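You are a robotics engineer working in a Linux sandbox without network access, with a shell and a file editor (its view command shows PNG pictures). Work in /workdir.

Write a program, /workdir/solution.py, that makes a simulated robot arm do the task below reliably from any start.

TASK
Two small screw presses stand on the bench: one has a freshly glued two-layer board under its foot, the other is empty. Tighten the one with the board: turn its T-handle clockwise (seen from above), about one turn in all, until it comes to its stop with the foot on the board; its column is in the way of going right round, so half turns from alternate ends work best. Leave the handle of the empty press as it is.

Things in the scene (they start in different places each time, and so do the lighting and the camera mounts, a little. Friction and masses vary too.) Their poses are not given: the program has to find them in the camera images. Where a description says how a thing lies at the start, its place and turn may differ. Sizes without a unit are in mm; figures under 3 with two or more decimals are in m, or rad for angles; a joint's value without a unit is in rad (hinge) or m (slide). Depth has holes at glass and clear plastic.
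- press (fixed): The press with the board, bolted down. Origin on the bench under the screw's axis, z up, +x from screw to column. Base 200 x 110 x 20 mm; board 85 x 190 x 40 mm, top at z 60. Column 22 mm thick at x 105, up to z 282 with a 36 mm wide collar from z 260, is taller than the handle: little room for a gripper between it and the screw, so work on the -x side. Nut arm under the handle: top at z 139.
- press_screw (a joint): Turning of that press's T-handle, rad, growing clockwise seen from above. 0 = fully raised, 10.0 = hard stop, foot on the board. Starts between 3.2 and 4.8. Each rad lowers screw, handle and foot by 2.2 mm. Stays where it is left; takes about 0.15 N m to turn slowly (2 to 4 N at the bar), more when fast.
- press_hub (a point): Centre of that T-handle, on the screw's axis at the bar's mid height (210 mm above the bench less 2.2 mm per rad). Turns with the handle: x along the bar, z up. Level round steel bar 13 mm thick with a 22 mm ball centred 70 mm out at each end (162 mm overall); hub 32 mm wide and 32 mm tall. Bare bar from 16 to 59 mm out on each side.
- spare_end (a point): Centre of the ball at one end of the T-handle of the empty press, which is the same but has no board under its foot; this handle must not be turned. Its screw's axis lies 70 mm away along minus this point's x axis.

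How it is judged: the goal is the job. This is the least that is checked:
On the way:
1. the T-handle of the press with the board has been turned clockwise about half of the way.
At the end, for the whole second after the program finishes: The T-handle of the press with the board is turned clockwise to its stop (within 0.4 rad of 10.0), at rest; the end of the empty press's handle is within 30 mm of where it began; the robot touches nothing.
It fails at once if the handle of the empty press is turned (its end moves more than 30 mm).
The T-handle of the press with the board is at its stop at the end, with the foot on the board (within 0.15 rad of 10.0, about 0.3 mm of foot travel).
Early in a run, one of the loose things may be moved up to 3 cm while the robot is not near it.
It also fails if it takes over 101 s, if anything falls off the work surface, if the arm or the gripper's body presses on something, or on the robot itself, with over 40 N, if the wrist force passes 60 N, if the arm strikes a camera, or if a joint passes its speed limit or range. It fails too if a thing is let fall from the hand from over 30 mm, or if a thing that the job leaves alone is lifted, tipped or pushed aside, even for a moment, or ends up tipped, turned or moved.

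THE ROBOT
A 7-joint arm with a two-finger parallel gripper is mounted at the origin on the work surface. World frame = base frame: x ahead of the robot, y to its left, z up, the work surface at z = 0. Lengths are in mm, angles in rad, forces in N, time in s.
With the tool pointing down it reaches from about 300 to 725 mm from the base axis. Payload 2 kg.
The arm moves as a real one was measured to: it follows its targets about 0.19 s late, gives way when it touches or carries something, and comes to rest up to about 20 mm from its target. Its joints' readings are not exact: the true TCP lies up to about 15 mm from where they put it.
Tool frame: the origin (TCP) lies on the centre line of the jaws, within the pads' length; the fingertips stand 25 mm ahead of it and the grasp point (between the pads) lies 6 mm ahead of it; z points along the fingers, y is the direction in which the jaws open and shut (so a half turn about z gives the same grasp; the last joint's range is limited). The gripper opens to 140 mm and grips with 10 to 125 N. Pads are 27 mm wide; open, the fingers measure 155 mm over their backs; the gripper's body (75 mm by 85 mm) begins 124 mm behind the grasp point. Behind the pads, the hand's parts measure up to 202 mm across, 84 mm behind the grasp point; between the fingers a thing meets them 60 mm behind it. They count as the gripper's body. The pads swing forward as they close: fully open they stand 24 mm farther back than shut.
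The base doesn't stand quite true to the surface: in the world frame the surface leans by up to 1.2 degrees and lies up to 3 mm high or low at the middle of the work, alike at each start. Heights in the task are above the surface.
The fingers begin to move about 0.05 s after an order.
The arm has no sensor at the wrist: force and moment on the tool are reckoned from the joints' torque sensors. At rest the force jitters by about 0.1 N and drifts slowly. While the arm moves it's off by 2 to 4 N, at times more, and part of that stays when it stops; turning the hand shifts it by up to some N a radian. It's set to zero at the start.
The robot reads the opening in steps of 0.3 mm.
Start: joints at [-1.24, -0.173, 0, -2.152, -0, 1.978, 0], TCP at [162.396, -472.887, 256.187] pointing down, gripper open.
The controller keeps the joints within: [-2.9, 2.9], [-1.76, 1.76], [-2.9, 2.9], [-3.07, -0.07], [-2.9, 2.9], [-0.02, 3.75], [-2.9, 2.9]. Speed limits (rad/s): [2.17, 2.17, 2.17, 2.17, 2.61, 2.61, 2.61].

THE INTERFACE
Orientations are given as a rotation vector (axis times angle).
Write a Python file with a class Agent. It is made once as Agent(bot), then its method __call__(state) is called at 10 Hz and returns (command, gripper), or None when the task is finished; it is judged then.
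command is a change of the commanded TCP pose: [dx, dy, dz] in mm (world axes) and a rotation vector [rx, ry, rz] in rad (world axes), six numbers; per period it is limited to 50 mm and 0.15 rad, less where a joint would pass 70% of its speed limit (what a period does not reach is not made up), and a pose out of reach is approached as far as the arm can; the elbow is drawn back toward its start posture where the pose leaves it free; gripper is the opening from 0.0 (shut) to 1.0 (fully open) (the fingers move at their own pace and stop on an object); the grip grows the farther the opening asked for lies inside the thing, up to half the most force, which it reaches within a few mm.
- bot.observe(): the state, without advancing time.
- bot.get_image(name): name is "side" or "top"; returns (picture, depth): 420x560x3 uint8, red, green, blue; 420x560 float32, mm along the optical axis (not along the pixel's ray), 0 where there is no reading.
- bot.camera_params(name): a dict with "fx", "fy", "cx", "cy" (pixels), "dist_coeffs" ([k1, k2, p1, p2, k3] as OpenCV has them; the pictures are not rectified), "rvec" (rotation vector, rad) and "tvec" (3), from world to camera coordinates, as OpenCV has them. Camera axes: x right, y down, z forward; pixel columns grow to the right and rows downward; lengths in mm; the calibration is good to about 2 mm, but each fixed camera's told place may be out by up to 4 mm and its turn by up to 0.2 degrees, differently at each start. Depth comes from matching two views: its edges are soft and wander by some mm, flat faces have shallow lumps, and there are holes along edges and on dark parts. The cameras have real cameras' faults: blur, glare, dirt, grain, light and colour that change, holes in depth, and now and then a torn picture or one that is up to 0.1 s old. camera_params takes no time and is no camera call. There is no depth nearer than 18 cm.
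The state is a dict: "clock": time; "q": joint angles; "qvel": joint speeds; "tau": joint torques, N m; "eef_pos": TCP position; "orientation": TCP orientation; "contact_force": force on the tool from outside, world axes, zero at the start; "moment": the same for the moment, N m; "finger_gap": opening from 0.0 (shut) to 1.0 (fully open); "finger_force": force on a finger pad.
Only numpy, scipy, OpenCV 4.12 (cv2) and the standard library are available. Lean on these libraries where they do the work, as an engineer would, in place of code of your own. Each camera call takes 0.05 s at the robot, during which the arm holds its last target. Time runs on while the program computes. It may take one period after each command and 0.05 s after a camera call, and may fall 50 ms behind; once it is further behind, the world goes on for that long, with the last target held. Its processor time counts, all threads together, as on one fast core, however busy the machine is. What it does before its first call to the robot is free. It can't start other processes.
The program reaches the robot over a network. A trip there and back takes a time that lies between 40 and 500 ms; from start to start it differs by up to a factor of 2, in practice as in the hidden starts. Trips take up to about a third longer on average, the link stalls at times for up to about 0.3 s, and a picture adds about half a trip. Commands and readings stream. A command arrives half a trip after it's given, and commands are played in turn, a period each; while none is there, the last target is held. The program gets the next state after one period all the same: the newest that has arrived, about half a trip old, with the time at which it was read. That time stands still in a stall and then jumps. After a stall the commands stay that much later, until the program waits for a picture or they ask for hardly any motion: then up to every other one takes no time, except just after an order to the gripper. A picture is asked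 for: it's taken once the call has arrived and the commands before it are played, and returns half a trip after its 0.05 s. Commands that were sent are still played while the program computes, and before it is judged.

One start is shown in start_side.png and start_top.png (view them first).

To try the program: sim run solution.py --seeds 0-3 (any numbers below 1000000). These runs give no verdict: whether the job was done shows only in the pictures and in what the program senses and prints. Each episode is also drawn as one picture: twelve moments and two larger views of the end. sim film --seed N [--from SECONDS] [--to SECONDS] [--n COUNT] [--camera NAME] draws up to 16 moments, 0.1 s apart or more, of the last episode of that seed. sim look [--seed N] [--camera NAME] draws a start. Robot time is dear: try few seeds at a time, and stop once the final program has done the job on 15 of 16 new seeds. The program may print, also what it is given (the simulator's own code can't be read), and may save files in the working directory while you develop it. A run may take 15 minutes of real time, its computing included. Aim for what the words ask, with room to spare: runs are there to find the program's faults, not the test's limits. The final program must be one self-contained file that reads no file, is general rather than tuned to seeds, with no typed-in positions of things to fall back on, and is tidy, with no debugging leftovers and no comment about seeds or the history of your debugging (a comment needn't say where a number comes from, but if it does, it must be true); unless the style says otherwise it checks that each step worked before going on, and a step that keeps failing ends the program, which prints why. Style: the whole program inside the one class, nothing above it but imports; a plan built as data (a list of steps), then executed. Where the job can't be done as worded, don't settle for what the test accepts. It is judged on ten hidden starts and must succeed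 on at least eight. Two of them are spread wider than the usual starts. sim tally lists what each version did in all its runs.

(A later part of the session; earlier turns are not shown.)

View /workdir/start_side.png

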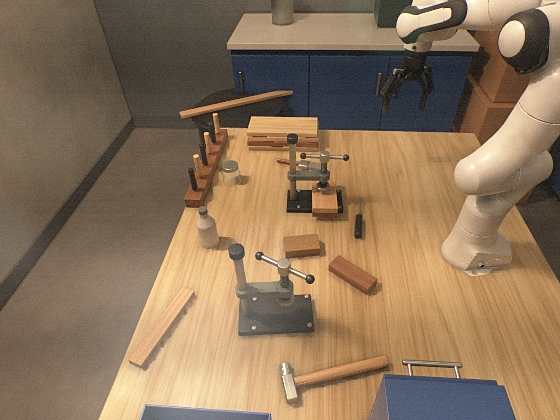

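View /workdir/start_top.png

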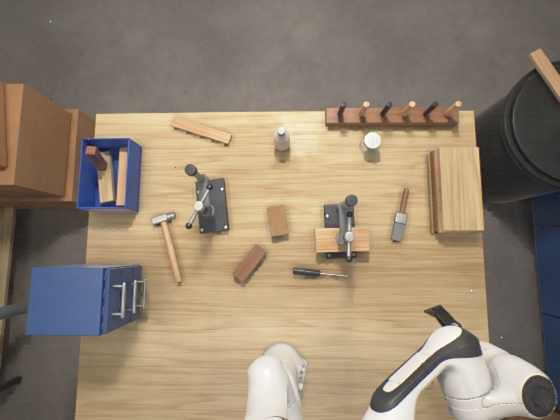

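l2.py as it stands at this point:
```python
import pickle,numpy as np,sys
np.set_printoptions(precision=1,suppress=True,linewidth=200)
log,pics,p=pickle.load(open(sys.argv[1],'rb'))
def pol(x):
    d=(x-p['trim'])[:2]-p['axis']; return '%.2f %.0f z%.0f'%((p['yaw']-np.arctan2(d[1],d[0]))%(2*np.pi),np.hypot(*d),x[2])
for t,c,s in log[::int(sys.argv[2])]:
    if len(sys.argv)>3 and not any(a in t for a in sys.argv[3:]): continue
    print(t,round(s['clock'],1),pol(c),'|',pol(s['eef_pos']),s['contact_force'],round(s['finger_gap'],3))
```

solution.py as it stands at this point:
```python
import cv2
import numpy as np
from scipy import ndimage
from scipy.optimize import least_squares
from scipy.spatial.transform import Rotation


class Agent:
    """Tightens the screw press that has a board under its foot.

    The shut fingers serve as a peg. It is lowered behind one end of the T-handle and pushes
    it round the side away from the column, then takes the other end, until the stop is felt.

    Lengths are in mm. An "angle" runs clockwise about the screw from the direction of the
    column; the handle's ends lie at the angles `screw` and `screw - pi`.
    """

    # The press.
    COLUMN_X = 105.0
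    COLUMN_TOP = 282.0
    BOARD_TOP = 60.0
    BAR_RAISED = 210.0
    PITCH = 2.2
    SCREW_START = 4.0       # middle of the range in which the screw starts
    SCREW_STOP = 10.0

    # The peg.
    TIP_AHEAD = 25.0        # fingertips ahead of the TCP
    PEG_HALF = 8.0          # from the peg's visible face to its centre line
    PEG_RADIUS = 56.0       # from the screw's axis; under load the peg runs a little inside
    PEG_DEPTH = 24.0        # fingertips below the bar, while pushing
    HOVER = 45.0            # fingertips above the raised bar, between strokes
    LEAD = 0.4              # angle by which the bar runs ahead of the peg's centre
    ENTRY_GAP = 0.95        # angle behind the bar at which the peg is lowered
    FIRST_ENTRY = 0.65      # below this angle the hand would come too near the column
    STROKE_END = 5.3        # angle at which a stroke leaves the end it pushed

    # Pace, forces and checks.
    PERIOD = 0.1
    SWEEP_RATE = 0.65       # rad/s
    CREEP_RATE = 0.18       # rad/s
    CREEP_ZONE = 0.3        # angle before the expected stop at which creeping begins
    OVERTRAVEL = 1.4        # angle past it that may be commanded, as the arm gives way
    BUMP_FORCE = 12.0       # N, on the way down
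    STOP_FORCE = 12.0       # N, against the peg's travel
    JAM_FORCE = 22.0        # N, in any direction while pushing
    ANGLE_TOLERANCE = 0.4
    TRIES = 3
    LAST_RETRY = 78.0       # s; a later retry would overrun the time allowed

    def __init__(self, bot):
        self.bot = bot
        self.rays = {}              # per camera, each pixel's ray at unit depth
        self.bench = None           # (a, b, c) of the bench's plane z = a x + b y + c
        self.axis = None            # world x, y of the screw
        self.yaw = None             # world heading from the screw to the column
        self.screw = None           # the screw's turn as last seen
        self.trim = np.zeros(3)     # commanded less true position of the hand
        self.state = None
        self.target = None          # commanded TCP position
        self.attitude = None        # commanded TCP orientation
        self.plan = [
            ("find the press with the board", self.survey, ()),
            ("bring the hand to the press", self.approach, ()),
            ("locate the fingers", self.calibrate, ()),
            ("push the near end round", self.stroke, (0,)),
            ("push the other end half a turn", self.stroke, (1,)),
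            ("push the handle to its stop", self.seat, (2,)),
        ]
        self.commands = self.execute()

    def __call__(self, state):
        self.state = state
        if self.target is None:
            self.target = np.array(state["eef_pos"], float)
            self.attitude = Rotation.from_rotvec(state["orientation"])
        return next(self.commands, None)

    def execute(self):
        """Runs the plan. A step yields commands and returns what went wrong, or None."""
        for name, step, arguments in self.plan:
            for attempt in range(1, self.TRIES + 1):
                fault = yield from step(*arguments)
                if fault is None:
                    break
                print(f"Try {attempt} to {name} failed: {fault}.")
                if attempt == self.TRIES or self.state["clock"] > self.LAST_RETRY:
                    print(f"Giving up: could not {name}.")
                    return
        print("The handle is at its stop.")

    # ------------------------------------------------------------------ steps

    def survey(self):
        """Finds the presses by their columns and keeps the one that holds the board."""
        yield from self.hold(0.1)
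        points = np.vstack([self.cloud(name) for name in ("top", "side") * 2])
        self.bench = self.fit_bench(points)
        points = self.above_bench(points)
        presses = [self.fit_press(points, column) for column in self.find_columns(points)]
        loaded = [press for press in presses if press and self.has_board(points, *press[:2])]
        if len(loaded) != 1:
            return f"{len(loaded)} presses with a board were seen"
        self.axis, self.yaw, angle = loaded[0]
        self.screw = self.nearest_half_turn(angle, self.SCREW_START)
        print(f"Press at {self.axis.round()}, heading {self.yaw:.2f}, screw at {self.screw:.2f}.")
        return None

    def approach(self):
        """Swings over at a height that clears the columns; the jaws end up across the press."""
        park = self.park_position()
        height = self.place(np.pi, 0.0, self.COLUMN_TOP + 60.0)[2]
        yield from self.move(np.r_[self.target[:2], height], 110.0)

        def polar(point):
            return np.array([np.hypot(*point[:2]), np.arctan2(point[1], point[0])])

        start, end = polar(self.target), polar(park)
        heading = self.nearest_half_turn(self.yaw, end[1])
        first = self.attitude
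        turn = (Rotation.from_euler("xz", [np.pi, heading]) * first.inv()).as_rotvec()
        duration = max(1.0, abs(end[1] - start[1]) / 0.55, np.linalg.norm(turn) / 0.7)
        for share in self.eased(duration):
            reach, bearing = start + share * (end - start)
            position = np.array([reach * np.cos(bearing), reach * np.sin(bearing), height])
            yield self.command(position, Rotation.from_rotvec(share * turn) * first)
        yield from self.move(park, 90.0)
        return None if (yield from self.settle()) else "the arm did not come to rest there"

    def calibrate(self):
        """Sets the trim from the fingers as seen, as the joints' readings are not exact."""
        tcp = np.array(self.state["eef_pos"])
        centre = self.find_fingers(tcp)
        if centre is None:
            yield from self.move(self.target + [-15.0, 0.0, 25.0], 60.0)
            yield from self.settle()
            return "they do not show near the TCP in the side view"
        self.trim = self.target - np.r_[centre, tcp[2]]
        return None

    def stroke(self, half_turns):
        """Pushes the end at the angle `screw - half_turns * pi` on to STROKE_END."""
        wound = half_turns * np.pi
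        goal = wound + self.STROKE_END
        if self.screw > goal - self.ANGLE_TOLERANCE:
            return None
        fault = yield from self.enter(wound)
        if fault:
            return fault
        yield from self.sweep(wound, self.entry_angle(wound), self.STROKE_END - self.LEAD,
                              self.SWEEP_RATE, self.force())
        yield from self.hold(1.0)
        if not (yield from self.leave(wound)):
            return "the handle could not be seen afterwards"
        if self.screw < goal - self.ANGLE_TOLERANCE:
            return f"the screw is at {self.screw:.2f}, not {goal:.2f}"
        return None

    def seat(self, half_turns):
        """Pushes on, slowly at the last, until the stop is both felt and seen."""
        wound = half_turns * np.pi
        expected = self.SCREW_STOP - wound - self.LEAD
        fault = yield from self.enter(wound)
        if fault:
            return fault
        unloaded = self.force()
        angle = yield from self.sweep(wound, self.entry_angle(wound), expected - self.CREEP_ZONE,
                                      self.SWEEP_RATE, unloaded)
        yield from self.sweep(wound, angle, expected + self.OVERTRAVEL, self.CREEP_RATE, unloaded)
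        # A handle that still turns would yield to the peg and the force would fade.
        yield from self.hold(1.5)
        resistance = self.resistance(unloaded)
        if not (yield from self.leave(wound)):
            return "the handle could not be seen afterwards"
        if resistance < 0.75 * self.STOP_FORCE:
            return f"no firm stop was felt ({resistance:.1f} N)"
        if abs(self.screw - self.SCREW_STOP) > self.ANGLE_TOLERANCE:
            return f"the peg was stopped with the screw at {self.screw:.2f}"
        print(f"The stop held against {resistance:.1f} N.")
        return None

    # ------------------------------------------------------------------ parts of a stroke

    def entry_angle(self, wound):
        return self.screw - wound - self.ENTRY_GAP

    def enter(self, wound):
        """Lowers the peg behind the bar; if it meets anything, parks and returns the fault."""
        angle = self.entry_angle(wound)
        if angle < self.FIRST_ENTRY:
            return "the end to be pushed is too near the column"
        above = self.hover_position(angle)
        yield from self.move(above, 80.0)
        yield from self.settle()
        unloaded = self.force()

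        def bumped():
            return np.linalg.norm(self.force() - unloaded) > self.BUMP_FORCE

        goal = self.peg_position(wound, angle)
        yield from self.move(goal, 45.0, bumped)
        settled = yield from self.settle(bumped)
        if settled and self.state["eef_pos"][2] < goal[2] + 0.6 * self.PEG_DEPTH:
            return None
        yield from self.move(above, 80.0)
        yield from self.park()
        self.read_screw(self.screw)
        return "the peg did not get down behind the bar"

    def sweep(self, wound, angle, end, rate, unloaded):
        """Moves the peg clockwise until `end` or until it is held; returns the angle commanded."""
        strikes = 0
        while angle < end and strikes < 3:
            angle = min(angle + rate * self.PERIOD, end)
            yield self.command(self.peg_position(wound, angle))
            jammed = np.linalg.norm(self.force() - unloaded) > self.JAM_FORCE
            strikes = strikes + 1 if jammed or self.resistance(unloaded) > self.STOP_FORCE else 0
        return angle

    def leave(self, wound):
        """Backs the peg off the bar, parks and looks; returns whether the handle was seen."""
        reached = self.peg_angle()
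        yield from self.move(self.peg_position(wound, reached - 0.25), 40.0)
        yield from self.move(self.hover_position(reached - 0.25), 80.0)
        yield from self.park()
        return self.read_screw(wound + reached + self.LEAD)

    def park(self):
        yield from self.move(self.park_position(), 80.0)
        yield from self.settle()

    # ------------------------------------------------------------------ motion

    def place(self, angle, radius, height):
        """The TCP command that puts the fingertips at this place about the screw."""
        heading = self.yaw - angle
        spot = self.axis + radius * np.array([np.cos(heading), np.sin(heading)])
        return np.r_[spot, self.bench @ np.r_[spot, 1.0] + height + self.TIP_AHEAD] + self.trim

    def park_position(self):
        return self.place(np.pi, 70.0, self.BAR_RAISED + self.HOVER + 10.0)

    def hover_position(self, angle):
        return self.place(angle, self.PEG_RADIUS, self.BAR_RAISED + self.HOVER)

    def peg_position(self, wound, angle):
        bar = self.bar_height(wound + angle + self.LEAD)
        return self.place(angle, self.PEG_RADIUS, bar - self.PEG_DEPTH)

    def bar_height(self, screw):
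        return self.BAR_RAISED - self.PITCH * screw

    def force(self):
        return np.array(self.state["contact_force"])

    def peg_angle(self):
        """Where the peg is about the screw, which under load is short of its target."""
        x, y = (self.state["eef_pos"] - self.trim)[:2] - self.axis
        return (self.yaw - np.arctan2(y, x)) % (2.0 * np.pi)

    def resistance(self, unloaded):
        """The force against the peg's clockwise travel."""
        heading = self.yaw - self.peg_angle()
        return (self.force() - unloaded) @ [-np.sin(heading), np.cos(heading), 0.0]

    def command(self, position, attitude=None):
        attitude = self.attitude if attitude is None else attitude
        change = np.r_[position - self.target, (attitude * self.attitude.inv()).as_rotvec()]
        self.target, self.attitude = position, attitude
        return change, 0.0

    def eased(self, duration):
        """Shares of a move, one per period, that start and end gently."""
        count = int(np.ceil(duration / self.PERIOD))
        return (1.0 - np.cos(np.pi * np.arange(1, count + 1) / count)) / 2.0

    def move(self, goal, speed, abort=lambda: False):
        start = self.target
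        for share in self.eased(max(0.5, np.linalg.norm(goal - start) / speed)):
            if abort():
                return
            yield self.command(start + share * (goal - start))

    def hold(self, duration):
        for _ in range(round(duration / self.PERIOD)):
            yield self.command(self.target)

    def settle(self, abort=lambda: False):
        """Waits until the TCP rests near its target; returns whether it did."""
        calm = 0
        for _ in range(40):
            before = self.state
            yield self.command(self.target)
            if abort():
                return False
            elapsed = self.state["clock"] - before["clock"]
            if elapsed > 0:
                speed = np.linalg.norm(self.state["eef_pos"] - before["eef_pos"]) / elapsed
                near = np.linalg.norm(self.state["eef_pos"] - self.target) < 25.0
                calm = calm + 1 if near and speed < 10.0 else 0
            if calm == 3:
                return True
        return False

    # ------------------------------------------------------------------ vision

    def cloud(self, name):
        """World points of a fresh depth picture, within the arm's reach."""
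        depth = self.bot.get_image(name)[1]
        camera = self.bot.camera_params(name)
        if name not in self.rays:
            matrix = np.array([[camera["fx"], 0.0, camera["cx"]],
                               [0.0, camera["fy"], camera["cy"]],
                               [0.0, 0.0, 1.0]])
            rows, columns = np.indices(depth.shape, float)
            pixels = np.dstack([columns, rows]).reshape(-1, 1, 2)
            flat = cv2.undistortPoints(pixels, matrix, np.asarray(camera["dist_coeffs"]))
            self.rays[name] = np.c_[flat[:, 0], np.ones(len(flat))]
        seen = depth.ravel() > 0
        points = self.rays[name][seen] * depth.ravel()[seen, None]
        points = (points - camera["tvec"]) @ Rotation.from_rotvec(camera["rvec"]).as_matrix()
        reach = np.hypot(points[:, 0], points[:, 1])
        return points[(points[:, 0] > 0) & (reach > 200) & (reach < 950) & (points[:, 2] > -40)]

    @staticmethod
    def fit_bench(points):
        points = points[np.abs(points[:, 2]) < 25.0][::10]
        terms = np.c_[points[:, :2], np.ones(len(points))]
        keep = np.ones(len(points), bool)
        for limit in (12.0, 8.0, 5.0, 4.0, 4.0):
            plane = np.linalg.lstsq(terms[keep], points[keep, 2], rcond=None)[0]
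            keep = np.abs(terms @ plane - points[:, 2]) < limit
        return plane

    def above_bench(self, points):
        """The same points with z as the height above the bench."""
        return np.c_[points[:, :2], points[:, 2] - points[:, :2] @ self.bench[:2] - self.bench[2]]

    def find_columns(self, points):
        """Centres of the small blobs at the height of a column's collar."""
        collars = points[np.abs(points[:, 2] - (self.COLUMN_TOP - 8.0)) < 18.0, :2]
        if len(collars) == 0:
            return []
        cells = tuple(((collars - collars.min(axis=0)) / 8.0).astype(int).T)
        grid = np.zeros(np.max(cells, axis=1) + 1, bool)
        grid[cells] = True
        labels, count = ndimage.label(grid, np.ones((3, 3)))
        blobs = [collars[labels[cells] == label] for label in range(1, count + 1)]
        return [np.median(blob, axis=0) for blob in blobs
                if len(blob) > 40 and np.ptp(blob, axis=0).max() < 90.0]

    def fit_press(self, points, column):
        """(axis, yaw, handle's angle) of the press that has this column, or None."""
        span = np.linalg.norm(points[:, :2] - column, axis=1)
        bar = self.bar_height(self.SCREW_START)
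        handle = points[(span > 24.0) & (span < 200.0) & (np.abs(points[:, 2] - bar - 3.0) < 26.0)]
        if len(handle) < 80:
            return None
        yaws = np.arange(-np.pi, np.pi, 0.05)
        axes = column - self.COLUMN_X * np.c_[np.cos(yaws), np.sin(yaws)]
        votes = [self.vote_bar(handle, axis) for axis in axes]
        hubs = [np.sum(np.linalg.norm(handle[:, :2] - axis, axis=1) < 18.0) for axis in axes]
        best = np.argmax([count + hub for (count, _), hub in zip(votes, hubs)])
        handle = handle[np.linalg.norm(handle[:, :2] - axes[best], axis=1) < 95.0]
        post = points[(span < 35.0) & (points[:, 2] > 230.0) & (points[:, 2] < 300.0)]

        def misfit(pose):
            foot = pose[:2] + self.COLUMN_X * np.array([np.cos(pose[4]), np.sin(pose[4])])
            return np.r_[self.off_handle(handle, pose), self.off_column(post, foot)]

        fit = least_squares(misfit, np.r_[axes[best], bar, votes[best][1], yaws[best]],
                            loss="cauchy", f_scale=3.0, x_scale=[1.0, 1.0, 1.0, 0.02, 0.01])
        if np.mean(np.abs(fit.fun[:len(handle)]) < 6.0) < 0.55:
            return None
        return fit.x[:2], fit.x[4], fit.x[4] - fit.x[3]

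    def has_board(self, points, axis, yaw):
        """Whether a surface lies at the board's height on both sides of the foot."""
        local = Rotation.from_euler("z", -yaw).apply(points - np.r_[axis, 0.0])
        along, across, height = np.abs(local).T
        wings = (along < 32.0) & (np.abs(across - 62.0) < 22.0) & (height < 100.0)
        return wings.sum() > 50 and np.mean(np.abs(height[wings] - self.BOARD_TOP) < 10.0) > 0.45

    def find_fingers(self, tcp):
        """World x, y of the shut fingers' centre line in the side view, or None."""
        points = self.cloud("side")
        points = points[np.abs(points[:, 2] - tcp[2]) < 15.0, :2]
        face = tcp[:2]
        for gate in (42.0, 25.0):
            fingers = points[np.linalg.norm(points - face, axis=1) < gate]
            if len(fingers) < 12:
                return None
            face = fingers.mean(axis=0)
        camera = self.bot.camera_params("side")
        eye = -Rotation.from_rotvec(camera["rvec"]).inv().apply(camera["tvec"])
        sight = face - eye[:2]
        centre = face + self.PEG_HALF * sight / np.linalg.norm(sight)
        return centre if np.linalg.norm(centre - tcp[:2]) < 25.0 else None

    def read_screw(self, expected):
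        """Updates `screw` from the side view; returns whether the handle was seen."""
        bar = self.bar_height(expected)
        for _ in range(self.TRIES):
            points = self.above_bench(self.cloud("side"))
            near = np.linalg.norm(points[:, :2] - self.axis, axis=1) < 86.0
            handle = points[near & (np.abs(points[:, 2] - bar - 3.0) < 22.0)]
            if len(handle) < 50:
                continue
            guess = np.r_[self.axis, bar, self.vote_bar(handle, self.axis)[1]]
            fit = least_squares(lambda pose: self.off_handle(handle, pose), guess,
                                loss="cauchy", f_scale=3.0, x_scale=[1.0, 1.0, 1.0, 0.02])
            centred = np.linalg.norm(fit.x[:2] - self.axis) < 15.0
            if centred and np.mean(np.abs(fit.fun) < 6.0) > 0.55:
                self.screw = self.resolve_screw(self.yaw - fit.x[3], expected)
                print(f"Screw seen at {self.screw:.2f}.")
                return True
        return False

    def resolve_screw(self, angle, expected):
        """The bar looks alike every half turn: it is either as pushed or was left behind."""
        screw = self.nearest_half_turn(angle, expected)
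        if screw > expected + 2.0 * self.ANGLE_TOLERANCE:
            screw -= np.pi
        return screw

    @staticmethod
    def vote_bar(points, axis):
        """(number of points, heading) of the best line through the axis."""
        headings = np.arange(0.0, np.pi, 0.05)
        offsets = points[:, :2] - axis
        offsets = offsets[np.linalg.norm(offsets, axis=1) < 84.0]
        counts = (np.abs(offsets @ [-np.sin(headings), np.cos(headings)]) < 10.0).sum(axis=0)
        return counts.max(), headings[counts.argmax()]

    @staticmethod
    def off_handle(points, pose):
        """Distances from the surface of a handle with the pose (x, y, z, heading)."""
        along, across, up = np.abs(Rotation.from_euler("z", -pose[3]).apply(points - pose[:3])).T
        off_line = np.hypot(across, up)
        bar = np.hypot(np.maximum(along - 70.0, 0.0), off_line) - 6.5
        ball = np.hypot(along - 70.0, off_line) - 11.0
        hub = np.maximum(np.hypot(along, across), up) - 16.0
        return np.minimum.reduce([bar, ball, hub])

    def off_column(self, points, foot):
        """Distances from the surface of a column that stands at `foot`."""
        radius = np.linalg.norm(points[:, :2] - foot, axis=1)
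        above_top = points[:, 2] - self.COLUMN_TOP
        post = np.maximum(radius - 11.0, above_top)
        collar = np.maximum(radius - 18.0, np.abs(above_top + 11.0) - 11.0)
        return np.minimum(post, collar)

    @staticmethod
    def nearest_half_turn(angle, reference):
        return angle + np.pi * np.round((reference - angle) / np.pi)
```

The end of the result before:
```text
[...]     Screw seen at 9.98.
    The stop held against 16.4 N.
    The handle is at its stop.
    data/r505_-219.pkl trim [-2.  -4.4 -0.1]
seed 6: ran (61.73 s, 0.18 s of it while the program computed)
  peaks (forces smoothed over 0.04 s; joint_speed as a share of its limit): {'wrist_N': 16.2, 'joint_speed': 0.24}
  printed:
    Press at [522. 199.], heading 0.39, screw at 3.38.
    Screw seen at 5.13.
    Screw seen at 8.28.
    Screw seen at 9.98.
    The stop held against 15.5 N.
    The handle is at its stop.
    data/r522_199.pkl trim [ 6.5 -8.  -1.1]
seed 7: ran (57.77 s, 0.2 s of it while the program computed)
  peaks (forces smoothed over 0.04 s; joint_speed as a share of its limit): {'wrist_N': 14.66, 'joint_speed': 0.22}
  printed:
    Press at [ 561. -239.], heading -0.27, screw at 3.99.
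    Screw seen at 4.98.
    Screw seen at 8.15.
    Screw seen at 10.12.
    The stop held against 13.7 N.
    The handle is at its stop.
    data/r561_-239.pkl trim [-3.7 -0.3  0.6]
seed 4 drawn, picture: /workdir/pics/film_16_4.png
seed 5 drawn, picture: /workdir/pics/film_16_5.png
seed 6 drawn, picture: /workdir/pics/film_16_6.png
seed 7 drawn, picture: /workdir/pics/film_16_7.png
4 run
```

```bash
cd /workdir; python3 l2.py data/r561_-239.pkl 4 sweep hold leave/move; python3 l2.py data/r505_-219.pkl 4 hold seat/sweep;  python3 l2.py data/r659_202.pkl 4 hold; sim film --seed 4 --from 28 --to 58 --n 12 --camera side
```

```text
survey/hold 0.0 2.34 459 z254 | 2.34 459 z254 [0. 0. 0.] 0.999
stroke/sweep 11.0 3.17 56 z207 | 3.09 57 z209 [-0.8  1.2  0.9] 0.0
stroke/sweep 11.4 3.43 56 z207 | 3.09 57 z209 [-0.5  0.3  0.8] 0.0
stroke/sweep 11.8 3.69 56 z206 | 3.30 56 z208 [-2.2  1.7 -0.5] 0.0
stroke/sweep 12.2 3.95 56 z205 | 3.46 57 z208 [-0.3  0.3 -0.3] 0.0
stroke/sweep 12.6 4.21 56 z205 | 3.68 60 z206 [-1.   1.1  2.7] -0.0
stroke/sweep 13.0 4.47 56 z204 | 3.83 59 z206 [-3.8 -0.7  2.8] -0.0
stroke/sweep 13.4 4.73 56 z204 | 4.08 57 z205 [-3.5 -1.   2.4] -0.0
stroke/hold 13.8 4.90 56 z204 | 4.36 55 z205 [-3.3 -0.1  2.9] -0.0
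stroke/hold 14.2 4.90 56 z204 | 4.60 54 z204 [-7.5 -0.5  2.7] 0.0
stroke/hold 14.6 4.90 56 z204 | 4.77 54 z204 [-5.6  0.3  0.1] 0.0
stroke/leave/move 15.0 4.72 55 z204 | 4.78 54 z203 [-4.2 -1.2  0.8] 0.0
stroke/leave/move 15.4 4.53 56 z206 | 4.79 54 z203 [-4.2 -1.   0.9] 0.0
stroke/leave/move 15.8 4.53 56 z244 | 4.76 55 z202 [-1.9  1.2 -0.1] 0.0
stroke/leave/move 16.2 4.53 56 z282 | 4.68 55 z205 [-1.4  0.6 -0.7] 0.0
stroke/sweep 24.1 0.96 56 z208 | 0.91 55 z209 [-2.3  0.6 -1.2] 0.0
stroke/sweep 24.5 1.22 56 z207 | 0.90 55 z209 [-2.   0.6 -1.3] 0.0
stroke/sweep 24.9 1.48 56 z206 | 1.01 58 z204 [0.4 1.  0.8] 0.0
stroke/sweep 25.3 1.74 56 z205 | 1.25 59 z203 [-0.4  1.7  0.8] 0.0
stroke/sweep 25.7 2.00 56 z205 | 1.38 57 z203 [ 2.6  0.9 -0.4] 0.0
stroke/sweep 26.1 2.26 56 z204 | 1.57 53 z202 [ 2.4  0.5 -0.5] 0.0
stroke/sweep 26.5 2.52 56 z203 | 1.82 51 z202 [ 2.8 -0.3  0.3] -0.0
stroke/sweep 26.9 2.78 56 z202 | 2.09 49 z202 [ 3.3 -2.4  1.2] -0.0
stroke/sweep 27.3 3.04 56 z201 | 2.36 48 z202 [ 1.4 -4.  -0.3] -0.0
stroke/sweep 27.7 3.30 56 z200 | 2.66 47 z202 [ 0.6 -4.3  1.1] -0.0
stroke/sweep 28.1 3.56 56 z199 | 2.92 45 z201 [-0.9 -5.1  1.5] -0.0
stroke/sweep 28.5 3.82 56 z199 | 3.24 44 z201 [-2.  -3.9  1.9] -0.0
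stroke/sweep 28.9 4.08 56 z198 | 3.53 47 z200 [-2.6 -3.7  0. ] -0.0
stroke/sweep 29.3 4.34 56 z198 | 3.77 52 z199 [-3.3 -2.3  1.4] -0.0
stroke/sweep 29.7 4.60 56 z197 | 4.00 52 z198 [-5.6 -1.7  0.4] -0.0
stroke/sweep 30.1 4.86 56 z197 | 4.30 51 z197 [-4.9 -0.6  1.6] -0.0
stroke/hold 30.5 4.90 56 z197 | 4.55 50 z196 [-6.6  0.9  3. ] 0.0
stroke/hold 30.9 4.90 56 z197 | 4.73 50 z196 [-4.3 -0.9  1.7] 0.0
stroke/leave/move 31.3 4.87 56 z197 | 4.77 52 z195 [-3.9 -0.6  0.8] 0.0
stroke/leave/move 31.7 4.54 56 z197 | 4.77 52 z195 [-3.9 -0.3  1.3] 0.0
stroke/leave/move 32.1 4.52 56 z212 | 4.76 52 z194 [-1.3  1.1  1.9] 0.0
stroke/leave/move 32.5 4.52 56 z259 | 4.65 55 z195 [-1.8  1.4 -0.8] 0.0
stroke/leave/move 32.9 4.52 56 z284 | 4.60 55 z225 [-2.1  2.1 -0.3] 0.0
seat/sweep 40.6 0.98 56 z201 | 0.94 55 z202 [-1.5  0.4 -0.4] 0.0
seat/sweep 41.0 1.24 56 z200 | 0.94 55 z202 [-1.3  0.2 -0.4] 0.0
seat/sweep 41.4 1.50 56 z199 | 1.05 59 z197 [-1.4  0.5  0.9] 0.0
seat/sweep 41.8 1.76 56 z198 | 1.26 59 z196 [-0.9  1.1 -0.2] 0.0
seat/sweep 42.2 2.02 56 z198 | 1.39 57 z196 [ 2.7  0.6 -1.3] 0.0
seat/sweep 42.6 2.28 56 z197 | 1.57 54 z195 [2.5 0.8 0.1] 0.0
seat/sweep 43.0 2.54 56 z196 | 1.85 51 z195 [ 1.5 -0.4  0.2] -0.0
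seat/sweep 43.4 2.80 56 z195 | 2.08 50 z195 [ 0.5 -0.7  0.4] -0.0
seat/sweep 43.8 3.02 56 z194 | 2.38 49 z195 [ 2.4 -1.6  0.3] -0.0
seat/sweep 44.2 3.09 56 z194 | 2.59 48 z195 [ 1.5 -2.4  0.8] -0.0
seat/sweep 44.6 3.16 56 z194 | 2.81 47 z195 [ 0.  -2.2 -0.6] -0.0
seat/sweep 45.0 3.23 56 z193 | 2.89 47 z194 [-0.3 -3.6  0.2] -0.0
seat/sweep 45.4 3.30 56 z193 | 2.97 47 z194 [-0.7 -2.   2.6] -0.0
seat/sweep 45.8 3.38 56 z193 | 3.05 47 z194 [-0.5 -1.9  0.2] -0.0
seat/sweep 46.2 3.45 56 z193 | 3.13 46 z194 [-1.5 -2.8  0.3] -0.0
seat/sweep 46.6 3.52 56 z193 | 3.22 46 z193 [-0.1 -3.3 -0.1] -0.0
seat/sweep 47.0 3.59 56 z192 | 3.30 46 z193 [-2.4 -2.8  0.2] -0.0
seat/sweep 47.4 3.66 56 z192 | 3.39 47 z193 [-0.8 -2.8  1.3] -0.0
seat/sweep 47.8 3.74 56 z192 | 3.40 47 z193 [-1.3 -4.4 -0.2] -0.0
seat/sweep 48.2 3.81 56 z192 | 3.40 47 z193 [-3.6 -4.3  0.8] -0.0
seat/sweep 48.6 3.88 56 z192 | 3.41 47 z193 [-3.3 -5.7  1.1] -0.0
seat/sweep 49.0 3.95 56 z191 | 3.41 47 z193 [-3.8 -7.   2.8] -0.0
seat/sweep 49.4 4.02 56 z191 | 3.41 47 z193 [-3.9 -7.9  2.4] -0.0
seat/sweep 49.8 4.10 56 z191 | 3.42 47 z193 [-4.2 -9.1  2.1] -0.0
seat/sweep 50.2 4.17 56 z191 | 3.42 47 z193 [ -7.3 -11.6   2.7] -0.0
seat/hold 50.6 4.17 56 z191 | 3.42 46 z193 [ -9.8 -10.5   4.6] -0.0
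seat/hold 51.0 4.17 56 z191 | 3.42 46 z193 [-11.8  -9.7   4.9] -0.0
seat/hold 51.4 4.17 56 z191 | 3.42 46 z193 [-11.6  -9.9   5.2] -0.0
seat/leave/move 51.8 4.16 56 z191 | 3.42 46 z193 [-11.4  -9.6   5.4] -0.0
seat/leave/move 52.2 3.90 51 z192 | 3.42 46 z193 [-11.5  -9.9   5.3] -0.0
seat/leave/move 52.6 3.44 51 z193 | 3.41 46 z193 [-10.2  -6.9   4.9] -0.0
seat/leave/move 53.0 3.18 56 z194 | 3.39 46 z193 [-5.9 -0.3  3.1] -0.0
seat/leave/move 53.4 3.17 56 z207 | 3.24 49 z190 [-1.5  2.1  0.3] -0.0
seat/leave/move 53.8 3.17 56 z251 | 3.11 52 z191 [-2.1  2.1  0.2] -0.0
seat/leave/move 54.2 3.17 56 z283 | 3.11 51 z215 [-2.6  1.1 -0. ] -0.0
survey/hold 0.0 2.16 422 z254 | 2.16 422 z254 [0. 0. 0.] 0.999
stroke/hold 12.9 4.90 56 z203 | 4.59 58 z202 [-2.6 -1.9 -0.1] -0.0
stroke/hold 13.3 4.90 56 z203 | 4.78 57 z201 [-2.3 -2.4  1.1] 0.0
stroke/hold 28.6 4.90 56 z196 | 4.53 49 z194 [-5.2 -2.7  0.5] 0.0
stroke/hold 29.0 4.90 56 z196 | 4.73 50 z193 [-4.1 -2.5  0.8] 0.0
seat/sweep 39.1 1.15 56 z199 | 0.90 55 z201 [-0.7 -3.1  0.1] 0.0
seat/sweep 39.5 1.41 56 z198 | 0.95 56 z198 [ 0.5 -1.8 -0.6] 0.0
seat/sweep 39.9 1.67 56 z197 | 1.18 58 z194 [ 0.4 -2.6  0.2] 0.0
seat/sweep 40.3 1.93 56 z196 | 1.43 56 z195 [-0.3 -3.1  1. ] 0.0
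seat/sweep 40.7 2.19 56 z196 | 1.54 54 z195 [ 3.  -3.1 -0.6] 0.0
seat/sweep 41.1 2.45 56 z195 | 1.76 50 z194 [ 4.8 -3.5  0.2] 0.0
seat/sweep 41.5 2.71 56 z194 | 2.02 49 z194 [ 5.  -4.9 -2. ] -0.0
seat/sweep 41.9 2.97 56 z193 | 2.31 49 z195 [ 2.4 -4.3  1. ] -0.0
seat/sweep 42.3 3.07 56 z193 | 2.59 48 z194 [ 0.  -6.2  1.9] -0.0
seat/sweep 42.7 3.14 56 z193 | 2.79 47 z194 [ 1.  -5.3  0.8] -0.0
seat/sweep 43.1 3.21 56 z192 | 2.88 47 z194 [-0.  -6.  -0.2] -0.0
seat/sweep 43.5 3.29 56 z192 | 2.96 47 z194 [-0.8 -5.3  1.2] -0.0
seat/sweep 43.9 3.36 56 z192 | 3.05 46 z193 [-0.1 -7.   1.3] -0.0
seat/sweep 44.3 3.43 56 z192 | 3.13 46 z193 [-0.2 -7.1  3. ] -0.0
seat/sweep 44.7 3.50 56 z191 | 3.22 46 z193 [ 0.3 -6.2  0.2] -0.0
seat/sweep 45.1 3.57 56 z191 | 3.27 47 z193 [-1.9 -6.5  2.1] -0.0
seat/sweep 45.5 3.65 56 z191 | 3.27 47 z193 [-2.6 -8.3  1.5] -0.0
seat/sweep 45.9 3.72 56 z191 | 3.28 47 z193 [-2.5 -9.7  2.5] -0.0
seat/sweep 46.3 3.79 56 z191 | 3.28 47 z193 [ -3.6 -11.3   3.7] -0.0
seat/sweep 46.7 3.86 56 z191 | 3.28 46 z193 [ -4.4 -12.9   2.2] -0.0
seat/sweep 47.1 3.93 56 z190 | 3.29 46 z193 [ -4.9 -13.1   2.6] -0.0
seat/sweep 47.5 4.01 56 z190 | 3.29 46 z193 [ -5.6 -12.2   2.3] -0.0
seat/sweep 47.9 4.08 56 z190 | 3.29 46 z193 [ -8.1 -12.3   3.8] -0.0
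seat/hold 48.3 4.13 56 z190 | 3.29 46 z193 [-10.4 -13.    5. ] -0.0
seat/hold 48.7 4.13 56 z190 | 3.30 46 z193 [-12.6 -13.9   5.9] -0.0
seat/hold 49.1 4.13 56 z190 | 3.30 46 z193 [-13.3 -14.6   5.4] -0.0
seat/hold 49.5 4.13 56 z190 | 3.30 46 z193 [-13.3 -14.9   5.2] -0.0
survey/hold 0.0 2.12 839 z254 | 2.12 839 z254 [0. 0. 0.] 0.999
stroke/hold 17.7 4.90 56 z195 | 4.42 46 z195 [ 0.5 -0.9  1.6] 0.0
stroke/hold 18.1 4.90 56 z195 | 4.66 44 z195 [ 1.1 -2.8  1.3] 0.0
stroke/hold 34.6 4.90 56 z188 | 4.28 48 z187 [ 1.6 -3.3  1.7] -0.0
stroke/hold 35.0 4.90 56 z188 | 4.49 48 z187 [ 0.  -1.7  1.5] 0.0
seat/hold 55.8 4.24 56 z183 | 3.41 53 z184 [ -4.4 -11.2   5.4] -0.0
seat/hold 56.2 4.24 56 z183 | 3.41 53 z184 [ -8.1 -14.    3.6] -0.0
seat/hold 56.6 4.24 56 z183 | 3.41 53 z184 [ -5.2 -12.2   3.6] -0.0
picture: /workdir/pics/part_0_4.png
```

View /workdir/pics/part_0_4.png

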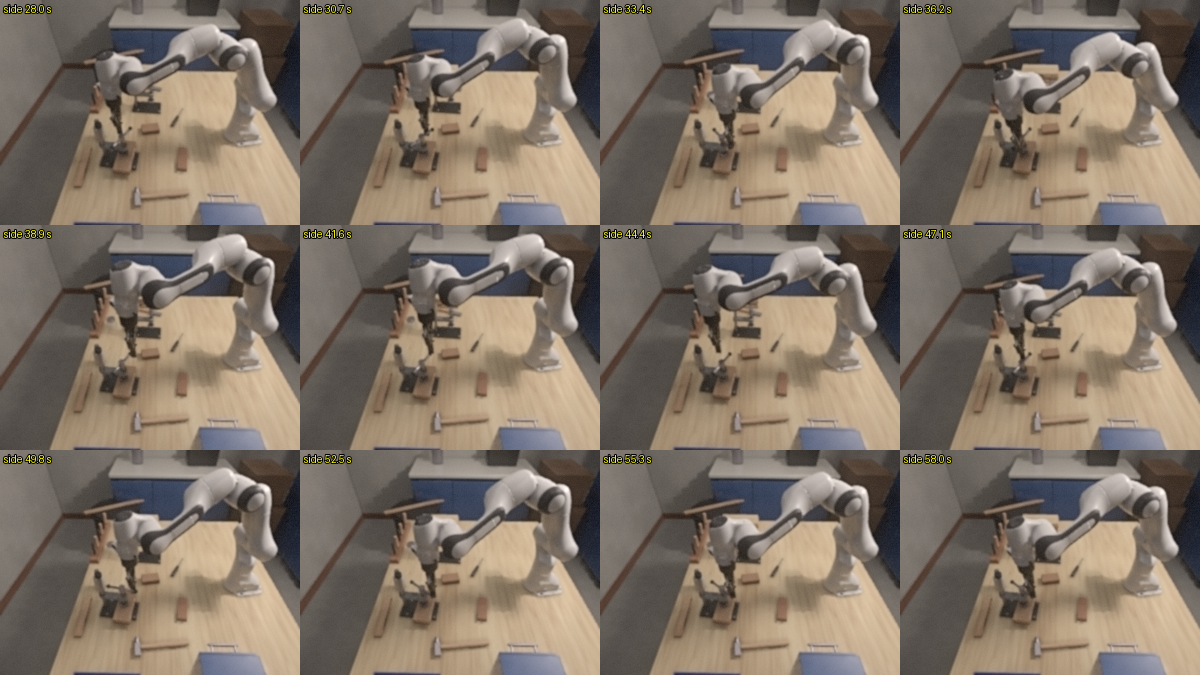

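```bash
cd /workdir; cat > ed2.py <<'E'
s=open('solution.py').read()
def rep(a,b):
    global s
    assert s.count(a)==1,a
    s=s.replace(a,b)
rep('''        self.state = None
''','''        self.lag = 0.1              # angle added to a stroke, as the arm stops short under load
        self.state = None
''')
rep('''        yield from self.sweep(wound, self.entry_angle(wound), self.STROKE_END - self.LEAD,
                              self.SWEEP_RATE, self.force())
''','''        end = self.STROKE_END - self.LEAD + self.lag
        yield from self.sweep(wound, self.entry_angle(wound), end, self.SWEEP_RATE, self.force())
''')
rep('''        if self.screw < goal - self.ANGLE_TOLERANCE:
            return f"the screw''','''        self.lag = np.clip(self.lag + goal - self.screw, 0.0, 0.35)
        if self.entry_angle(wound + np.pi) < self.FIRST_ENTRY:
            return f"the screw''')
open('solution.py','w').write(s)
E
python3 ed2.py; sim run solution.py --seeds 100-107 | grep -v drawn
```

```text
seed 100: ran (61.38 s, 0.19 s of it while the program computed)
  peaks (forces smoothed over 0.04 s; joint_speed as a share of its limit): {'wrist_N': 13.69, 'joint_speed': 0.23}
  printed:
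    Press at [587.  98.], heading -0.15, screw at 3.49.
    Screw seen at 5.31.
    Screw seen at 8.44.
    Screw seen at 10.04.
    The stop held against 15.5 N.
    The handle is at its stop.
seed 101: ran (60.69 s, 0.22 s of it while the program computed)
  peaks (forces smoothed over 0.04 s; joint_speed as a share of its limit): {'wrist_N': 14.06, 'joint_speed': 0.23}
  printed:
    Press at [ 616. -114.], heading 0.21, screw at 3.57.
    Screw seen at 5.10.
    Screw seen at 8.44.
    Screw seen at 10.14.
    The stop held against 15.1 N.
    The handle is at its stop.
seed 102: ran (61.42 s, 0.22 s of it while the program computed)
  peaks (forces smoothed over 0.04 s; joint_speed as a share of its limit): {'wrist_N': 19.46, 'joint_speed': 0.24}
  printed:
    Press at [465. 117.], heading -0.35, screw at 3.58.
    Screw seen at 5.27.
    Screw seen at 8.55.
    Screw seen at 10.03.
    The stop held against 16.7 N.
    The handle is at its stop.
seed 103: ran (62.5 s, 0.17 s of it while the program computed)
  peaks (forces smoothed over 0.04 s; joint_speed as a share of its limit): {'wrist_N': 13.86, 'joint_speed': 0.26}
  printed:
    Press at [ 580. -283.], heading -0.04, screw at 3.89.
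    Screw seen at 4.95.
    Screw seen at 8.55.
    Screw seen at 10.01.
    The stop held against 15.7 N.
    The handle is at its stop.
seed 104: ran (63.1 s, 0.1 s of it while the program computed)
  peaks (forces smoothed over 0.04 s; joint_speed as a share of its limit): {'wrist_N': 15.56, 'joint_speed': 0.25}
  printed:
    Press at [594. 220.], heading -0.15, screw at 4.50.
    Screw seen at 5.27.
    Screw seen at 8.42.
    Screw seen at 10.01.
    The stop held against 16.4 N.
    The handle is at its stop.
seed 105: ran (64.2 s, 0.12 s of it while the program computed)
  peaks (forces smoothed over 0.04 s; joint_speed as a share of its limit): {'wrist_N': 18.88, 'joint_speed': 0.25}
  printed:
    Press at [539. 281.], heading 0.27, screw at 3.65.
    Screw seen at 5.30.
    Screw seen at 8.42.
    Screw seen at 10.01.
    The stop held against 14.0 N.
    The handle is at its stop.
seed 106: ran (59.45 s, 0.12 s of it while the program computed)
  peaks (forces smoothed over 0.04 s; joint_speed as a share of its limit): {'wrist_N': 13.89, 'joint_speed': 0.27}
  printed:
    Press at [ 652. -144.], heading 0.09, screw at 3.41.
    Screw seen at 5.22.
    Screw seen at 8.38.
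    Screw seen at 10.01.
    The stop held against 14.0 N.
    The handle is at its stop.
seed 107: ran (61.75 s, 0.1 s of it while the program computed)
  peaks (forces smoothed over 0.04 s; joint_speed as a share of its limit): {'wrist_N': 15.16, 'joint_speed': 0.25}
  printed:
    Press at [503. 218.], heading 0.73, screw at 4.47.
    Screw seen at 5.24.
    Screw seen at 8.45.
    Screw seen at 9.98.
    The stop held against 14.9 N.
    The handle is at its stop.
8 run
```

```bash
cd /workdir; sim run solution.py --seeds 108-115; sim tally
```

```text
seed 108: ran (58.8 s, 0.13 s of it while the program computed)
  peaks (forces smoothed over 0.04 s; joint_speed as a share of its limit): {'wrist_N': 16.02, 'joint_speed': 0.24}
  printed:
    Press at [467. 162.], heading -0.16, screw at 4.21.
    Screw seen at 5.28.
    Screw seen at 8.52.
    Screw seen at 9.99.
    The stop held against 14.7 N.
    The handle is at its stop.
seed 109: ran (60.68 s, 0.11 s of it while the program computed)
  peaks (forces smoothed over 0.04 s; joint_speed as a share of its limit): {'wrist_N': 14.75, 'joint_speed': 0.22}
  printed:
    Press at [ 478. -221.], heading -0.31, screw at 4.78.
    Screw seen at 5.27.
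    Screw seen at 8.47.
    Screw seen at 9.99.
    The stop held against 15.1 N.
    The handle is at its stop.
seed 110: ran (59.3 s, 0.12 s of it while the program computed)
  peaks (forces smoothed over 0.04 s; joint_speed as a share of its limit): {'wrist_N': 13.62, 'joint_speed': 0.23}
  printed:
    Press at [ 592. -206.], heading -0.01, screw at 3.91.
    Screw seen at 5.11.
    Screw seen at 8.37.
    Screw seen at 10.11.
    The stop held against 14.2 N.
    The handle is at its stop.
seed 111: ran (60.89 s, 0.11 s of it while the program computed)
  peaks (forces smoothed over 0.04 s; joint_speed as a share of its limit): {'wrist_N': 17.66, 'joint_speed': 0.24}
  printed:
    Press at [444.  83.], heading -0.22, screw at 3.53.
    Screw seen at 5.23.
    Screw seen at 8.54.
    Screw seen at 9.99.
    The stop held against 16.9 N.
    The handle is at its stop.
seed 112: ran (59.53 s, 0.07 s of it while the program computed)
  peaks (forces smoothed over 0.04 s; joint_speed as a share of its limit): {'wrist_N': 16.63, 'joint_speed': 0.25}
  printed:
    Press at [390. 291.], heading -0.24, screw at 4.33.
    Screw seen at 5.18.
    Screw seen at 8.56.
    Screw seen at 10.00.
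    The stop held against 14.8 N.
    The handle is at its stop.
seed 113: ran (60.81 s, 0.08 s of it while the program computed)
  peaks (forces smoothed over 0.04 s; joint_speed as a share of its limit): {'wrist_N': 17.22, 'joint_speed': 0.26}
  printed:
    Press at [445. 222.], heading 0.55, screw at 4.33.
    Screw seen at 5.19.
    Screw seen at 8.50.
    Screw seen at 9.94.
    The stop held against 16.4 N.
    The handle is at its stop.
seed 114: ran (59.94 s, 0.08 s of it while the program computed)
  peaks (forces smoothed over 0.04 s; joint_speed as a share of its limit): {'wrist_N': 14.64, 'joint_speed': 0.25}
  printed:
    Press at [ 528. -310.], heading 0.34, screw at 3.48.
    Screw seen at 5.01.
    Screw seen at 8.40.
    Screw seen at 10.16.
    The stop held against 14.5 N.
    The handle is at its stop.
seed 115: ran (62.23 s, 0.1 s of it while the program computed)
  peaks (forces smoothed over 0.04 s; joint_speed as a share of its limit): {'wrist_N': 15.3, 'joint_speed': 0.26}
  printed:
    Press at [ 391. -285.], heading 0.06, screw at 3.91.
    Screw seen at 4.95.
    Screw seen at 8.40.
    Screw seen at 10.07.
    The stop held against 14.2 N.
    The handle is at its stop.
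seed 108 drawn, picture: /workdir/pics/film_32_108.png
seed 109 drawn, picture: /workdir/pics/film_32_109.png
seed 110 drawn, picture: /workdir/pics/film_32_110.png
seed 111 drawn, picture: /workdir/pics/film_32_111.png
seed 112 drawn, picture: /workdir/pics/film_32_112.png
seed 113 drawn, picture: /workdir/pics/film_32_113.png
seed 114 drawn, picture: /workdir/pics/film_32_114.png
seed 115 drawn, picture: /workdir/pics/film_32_115.png
8 run
version 1, cap.py: 1 runs, on seeds 0; peak wrist force 0 N, highest fall 0 mm, largest shift of a thing to be left alone 0 mm
version 2, cap.py: 7 runs, on seeds 1-7; peak wrist force 0 N, highest fall 0 mm, largest shift of a thing to be left alone 0 mm
version 3, ex1.py: 2 runs, on seeds 1-2; peak wrist force 1 N, highest fall 0 mm, largest shift of a thing to be left alone 0 mm
version 4, dev.py: 2 runs, on seeds 1-2; peak wrist force 14 N, highest fall 0 mm, largest shift of a thing to be left alone 0 mm
version 5, dev.py: 4 runs, on seeds 4-7; peak wrist force 17 N, highest fall 0 mm, largest shift of a thing to be left alone 0 mm
version 6, solution.py as it stands: 16 runs, on seeds 100-115; peak wrist force 20 N, highest fall 0 mm, largest shift of a thing to be left alone 0 mm
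```

```bash
cd /workdir; python3 - <<'E'
import cv2,glob,numpy as np
T=[]
for s in range(100,116):
    im=cv2.imread(glob.glob(f'pics/film_*_{s}.png')[0])
    a=cv2.resize(im[:225,:300],(600,450),interpolation=cv2.INTER_CUBIC)[120:390,180:420]; b=im[675:,600:][120:390,180:420]
    t=np.hstack([a,b]); cv2.putText(t,str(s),(4,20),0,.7,(0,255,255),2); T.append(t)
cv2.imwrite('pics/ends.png',np.vstack([np.hstack(T[i:i+4]) for i in range(0,16,4)]))
E
sed -n 1,185p solution.py; awk 'length>100' solution.py
```

View /workdir/pics/ends.png

```text
import cv2
import numpy as np
from scipy import ndimage
from scipy.optimize import least_squares
from scipy.spatial.transform import Rotation


class Agent:
    """Tightens the screw press that has a board under its foot.

    The shut fingers serve as a peg. It is lowered behind one end of the T-handle and pushes
    it round the side away from the column, then takes the other end, until the stop is felt.

    Lengths are in mm. An "angle" runs clockwise about the screw from the direction of the
    column; the handle's ends lie at the angles `screw` and `screw - pi`.
    """

    # The press.
    COLUMN_X = 105.0
    COLUMN_TOP = 282.0
    BOARD_TOP = 60.0
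    BAR_RAISED = 210.0
    PITCH = 2.2
    SCREW_START = 4.0       # middle of the range in which the screw starts
    SCREW_STOP = 10.0

    # The peg.
    TIP_AHEAD = 25.0        # fingertips ahead of the TCP
    PEG_HALF = 8.0          # from the peg's visible face to its centre line
    PEG_RADIUS = 56.0       # from the screw's axis; under load the peg runs a little inside
    PEG_DEPTH = 24.0        # fingertips below the bar, while pushing
    HOVER = 45.0            # fingertips above the raised bar, between strokes
    LEAD = 0.4              # angle by which the bar runs ahead of the peg's centre
    ENTRY_GAP = 0.95        # angle behind the bar at which the peg is lowered
    FIRST_ENTRY = 0.65      # below this angle the hand would come too near the column
    STROKE_END = 5.3        # angle at which a stroke leaves the end it pushed

    # Pace, forces and checks.
    PERIOD = 0.1
    SWEEP_RATE = 0.65       # rad/s
    CREEP_RATE = 0.18       # rad/s
    CREEP_ZONE = 0.3        # angle before the expected stop at which creeping begins
    OVERTRAVEL = 1.4        # angle past it that may be commanded, as the arm gives way
    BUMP_FORCE = 12.0       # N, on the way down
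    STOP_FORCE = 12.0       # N, against the peg's travel
    JAM_FORCE = 22.0        # N, in any direction while pushing
    ANGLE_TOLERANCE = 0.4
    TRIES = 3
    LAST_RETRY = 78.0       # s; a later retry would overrun the time allowed

    def __init__(self, bot):
        self.bot = bot
        self.rays = {}              # per camera, each pixel's ray at unit depth
        self.bench = None           # (a, b, c) of the bench's plane z = a x + b y + c
        self.axis = None            # world x, y of the screw
        self.yaw = None             # world heading from the screw to the column
        self.screw = None           # the screw's turn as last seen
        self.trim = np.zeros(3)     # commanded less true position of the hand
        self.lag = 0.1              # angle added to a stroke, as the arm stops short under load
        self.state = None
        self.target = None          # commanded TCP position
        self.attitude = None        # commanded TCP orientation
        self.plan = [
            ("find the press with the board", self.survey, ()),
            ("bring the hand to the press", self.approach, ()),
            ("locate the fingers", self.calibrate, ()),
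            ("push the near end round", self.stroke, (0,)),
            ("push the other end half a turn", self.stroke, (1,)),
            ("push the handle to its stop", self.seat, (2,)),
        ]
        self.commands = self.execute()

    def __call__(self, state):
        self.state = state
        if self.target is None:
            self.target = np.array(state["eef_pos"], float)
            self.attitude = Rotation.from_rotvec(state["orientation"])
        return next(self.commands, None)

    def execute(self):
        """Runs the plan. A step yields commands and returns what went wrong, or None."""
        for name, step, arguments in self.plan:
            for attempt in range(1, self.TRIES + 1):
                fault = yield from step(*arguments)
                if fault is None:
                    break
                print(f"Try {attempt} to {name} failed: {fault}.")
                if attempt == self.TRIES or self.state["clock"] > self.LAST_RETRY:
                    print(f"Giving up: could not {name}.")
                    return
        print("The handle is at its stop.")

    # ------------------------------------------------------------------ steps

    def survey(self):
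        """Finds the presses by their columns and keeps the one that holds the board."""
        yield from self.hold(0.1)
        points = np.vstack([self.cloud(name) for name in ("top", "side") * 2])
        self.bench = self.fit_bench(points)
        points = self.above_bench(points)
        presses = [self.fit_press(points, column) for column in self.find_columns(points)]
        loaded = [press for press in presses if press and self.has_board(points, *press[:2])]
        if len(loaded) != 1:
            return f"{len(loaded)} presses with a board were seen"
        self.axis, self.yaw, angle = loaded[0]
        self.screw = self.nearest_half_turn(angle, self.SCREW_START)
        print(f"Press at {self.axis.round()}, heading {self.yaw:.2f}, screw at {self.screw:.2f}.")
        return None

    def approach(self):
        """Swings over at a height that clears the columns; the jaws end up across the press."""
        park = self.park_position()
        height = self.place(np.pi, 0.0, self.COLUMN_TOP + 60.0)[2]
        yield from self.move(np.r_[self.target[:2], height], 110.0)

        def polar(point):
            return np.array([np.hypot(*point[:2]), np.arctan2(point[1], point[0])])

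        start, end = polar(self.target), polar(park)
        heading = self.nearest_half_turn(self.yaw, end[1])
        first = self.attitude
        turn = (Rotation.from_euler("xz", [np.pi, heading]) * first.inv()).as_rotvec()
        duration = max(1.0, abs(end[1] - start[1]) / 0.55, np.linalg.norm(turn) / 0.7)
        for share in self.eased(duration):
            reach, bearing = start + share * (end - start)
            position = np.array([reach * np.cos(bearing), reach * np.sin(bearing), height])
            yield self.command(position, Rotation.from_rotvec(share * turn) * first)
        yield from self.move(park, 90.0)
        return None if (yield from self.settle()) else "the arm did not come to rest there"

    def calibrate(self):
        """Sets the trim from the fingers as seen, as the joints' readings are not exact."""
        tcp = np.array(self.state["eef_pos"])
        centre = self.find_fingers(tcp)
        if centre is None:
            yield from self.move(self.target + [-15.0, 0.0, 25.0], 60.0)
            yield from self.settle()
            return "they do not show near the TCP in the side view"
        self.trim = self.target - np.r_[centre, tcp[2]]
        return None

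    def stroke(self, half_turns):
        """Pushes the end at the angle `screw - half_turns * pi` on to STROKE_END."""
        wound = half_turns * np.pi
        goal = wound + self.STROKE_END
        if self.screw > goal - self.ANGLE_TOLERANCE:
            return None
        fault = yield from self.enter(wound)
        if fault:
            return fault
        end = self.STROKE_END - self.LEAD + self.lag
        yield from self.sweep(wound, self.entry_angle(wound), end, self.SWEEP_RATE, self.force())
        yield from self.hold(1.0)
        if not (yield from self.leave(wound)):
            return "the handle could not be seen afterwards"
        self.lag = np.clip(self.lag + goal - self.screw, 0.0, 0.35)
        if self.entry_angle(wound + np.pi) < self.FIRST_ENTRY:
            return f"the screw is at {self.screw:.2f}, not {goal:.2f}"
        return None

    def seat(self, half_turns):
        """Pushes on, slowly at the last, until the stop is both felt and seen."""
        wound = half_turns * np.pi
        expected = self.SCREW_STOP - wound - self.LEAD
        fault = yield from self.enter(wound)
        if fault:
            return fault
        unloaded = self.force()
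        angle = yield from self.sweep(wound, self.entry_angle(wound), expected - self.CREEP_ZONE,
                                      self.SWEEP_RATE, unloaded)
        yield from self.sweep(wound, angle, expected + self.OVERTRAVEL, self.CREEP_RATE, unloaded)
        # A handle that still turns would yield to the peg and the force would fade.
        yield from self.hold(1.5)
        resistance = self.resistance(unloaded)
        if not (yield from self.leave(wound)):
            return "the handle could not be seen afterwards"
        if resistance < 0.75 * self.STOP_FORCE:
            return f"no firm stop was felt ({resistance:.1f} N)"
        if abs(self.screw - self.SCREW_STOP) > self.ANGLE_TOLERANCE:
            return f"the peg was stopped with the screw at {self.screw:.2f}"
        print(f"The stop held against {resistance:.1f} N.")
        return None

    # ------------------------------------------------------------------ parts of a stroke
```

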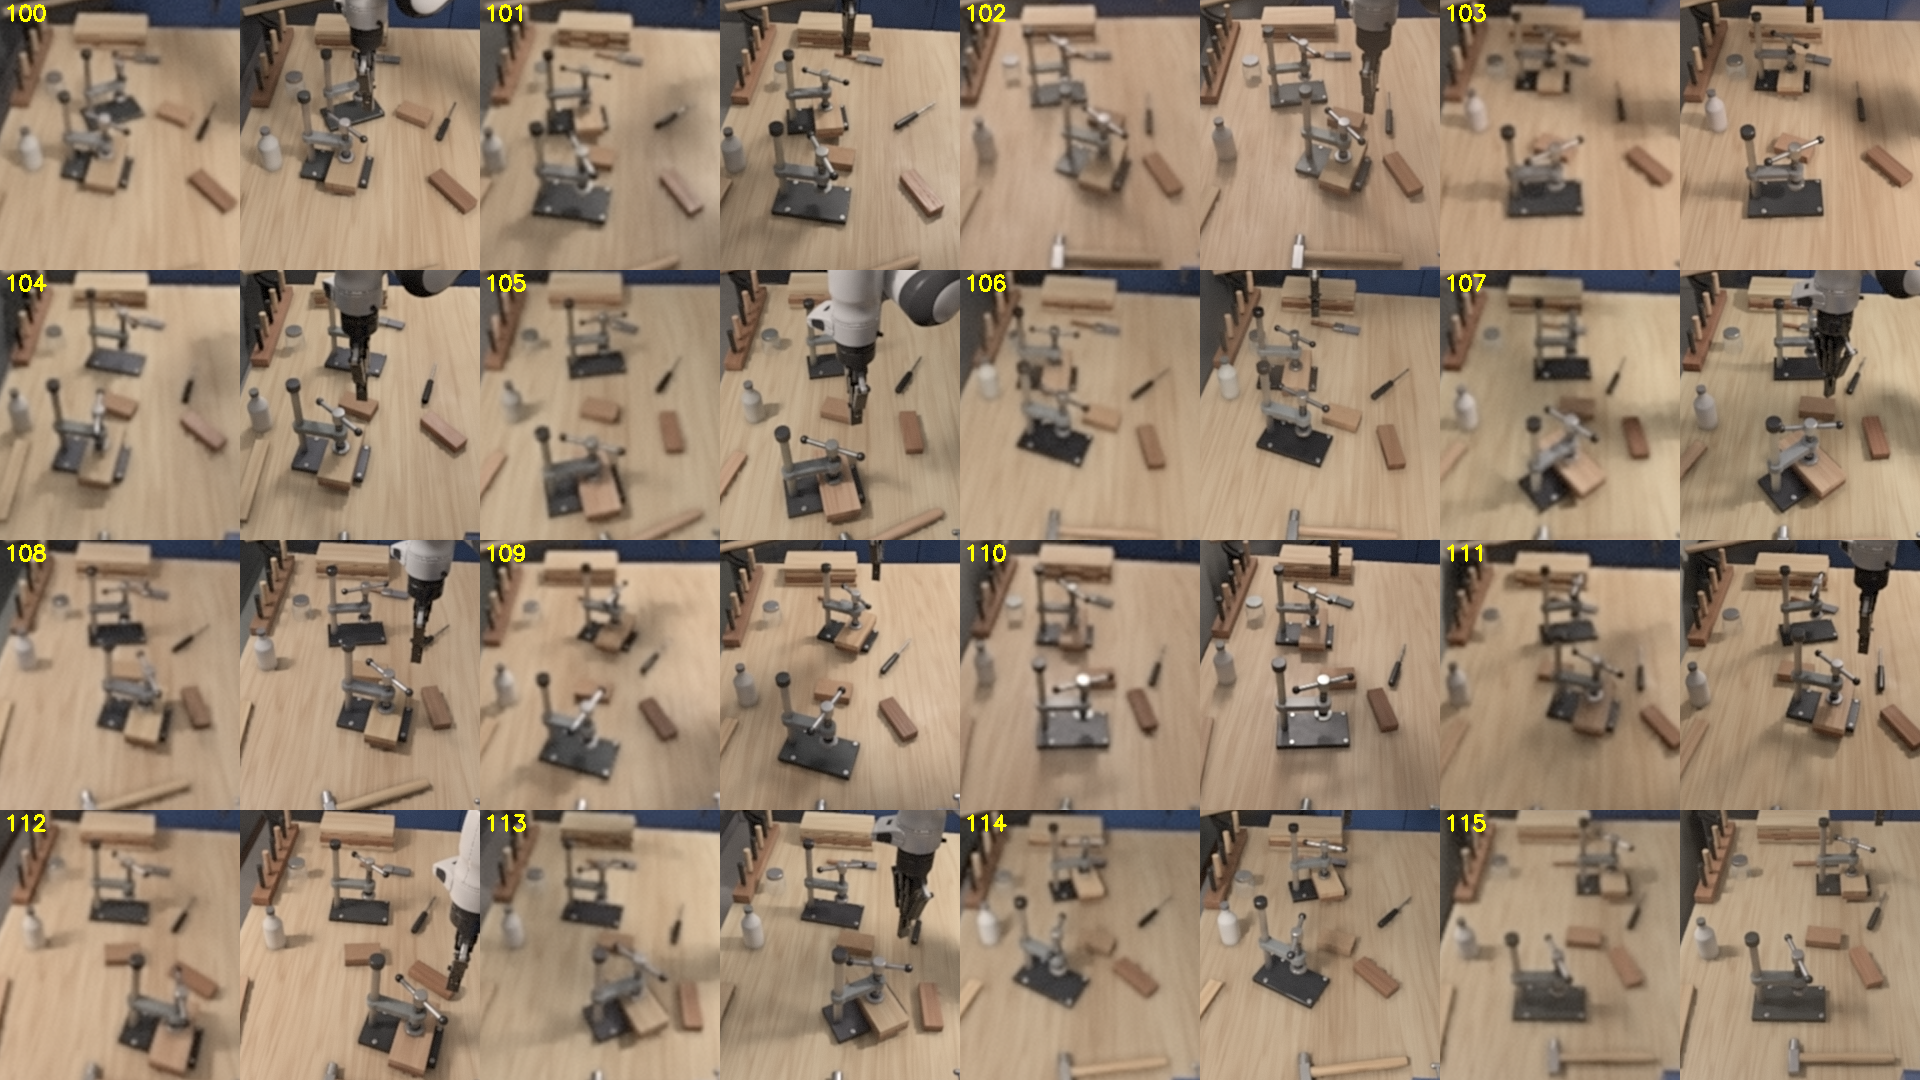

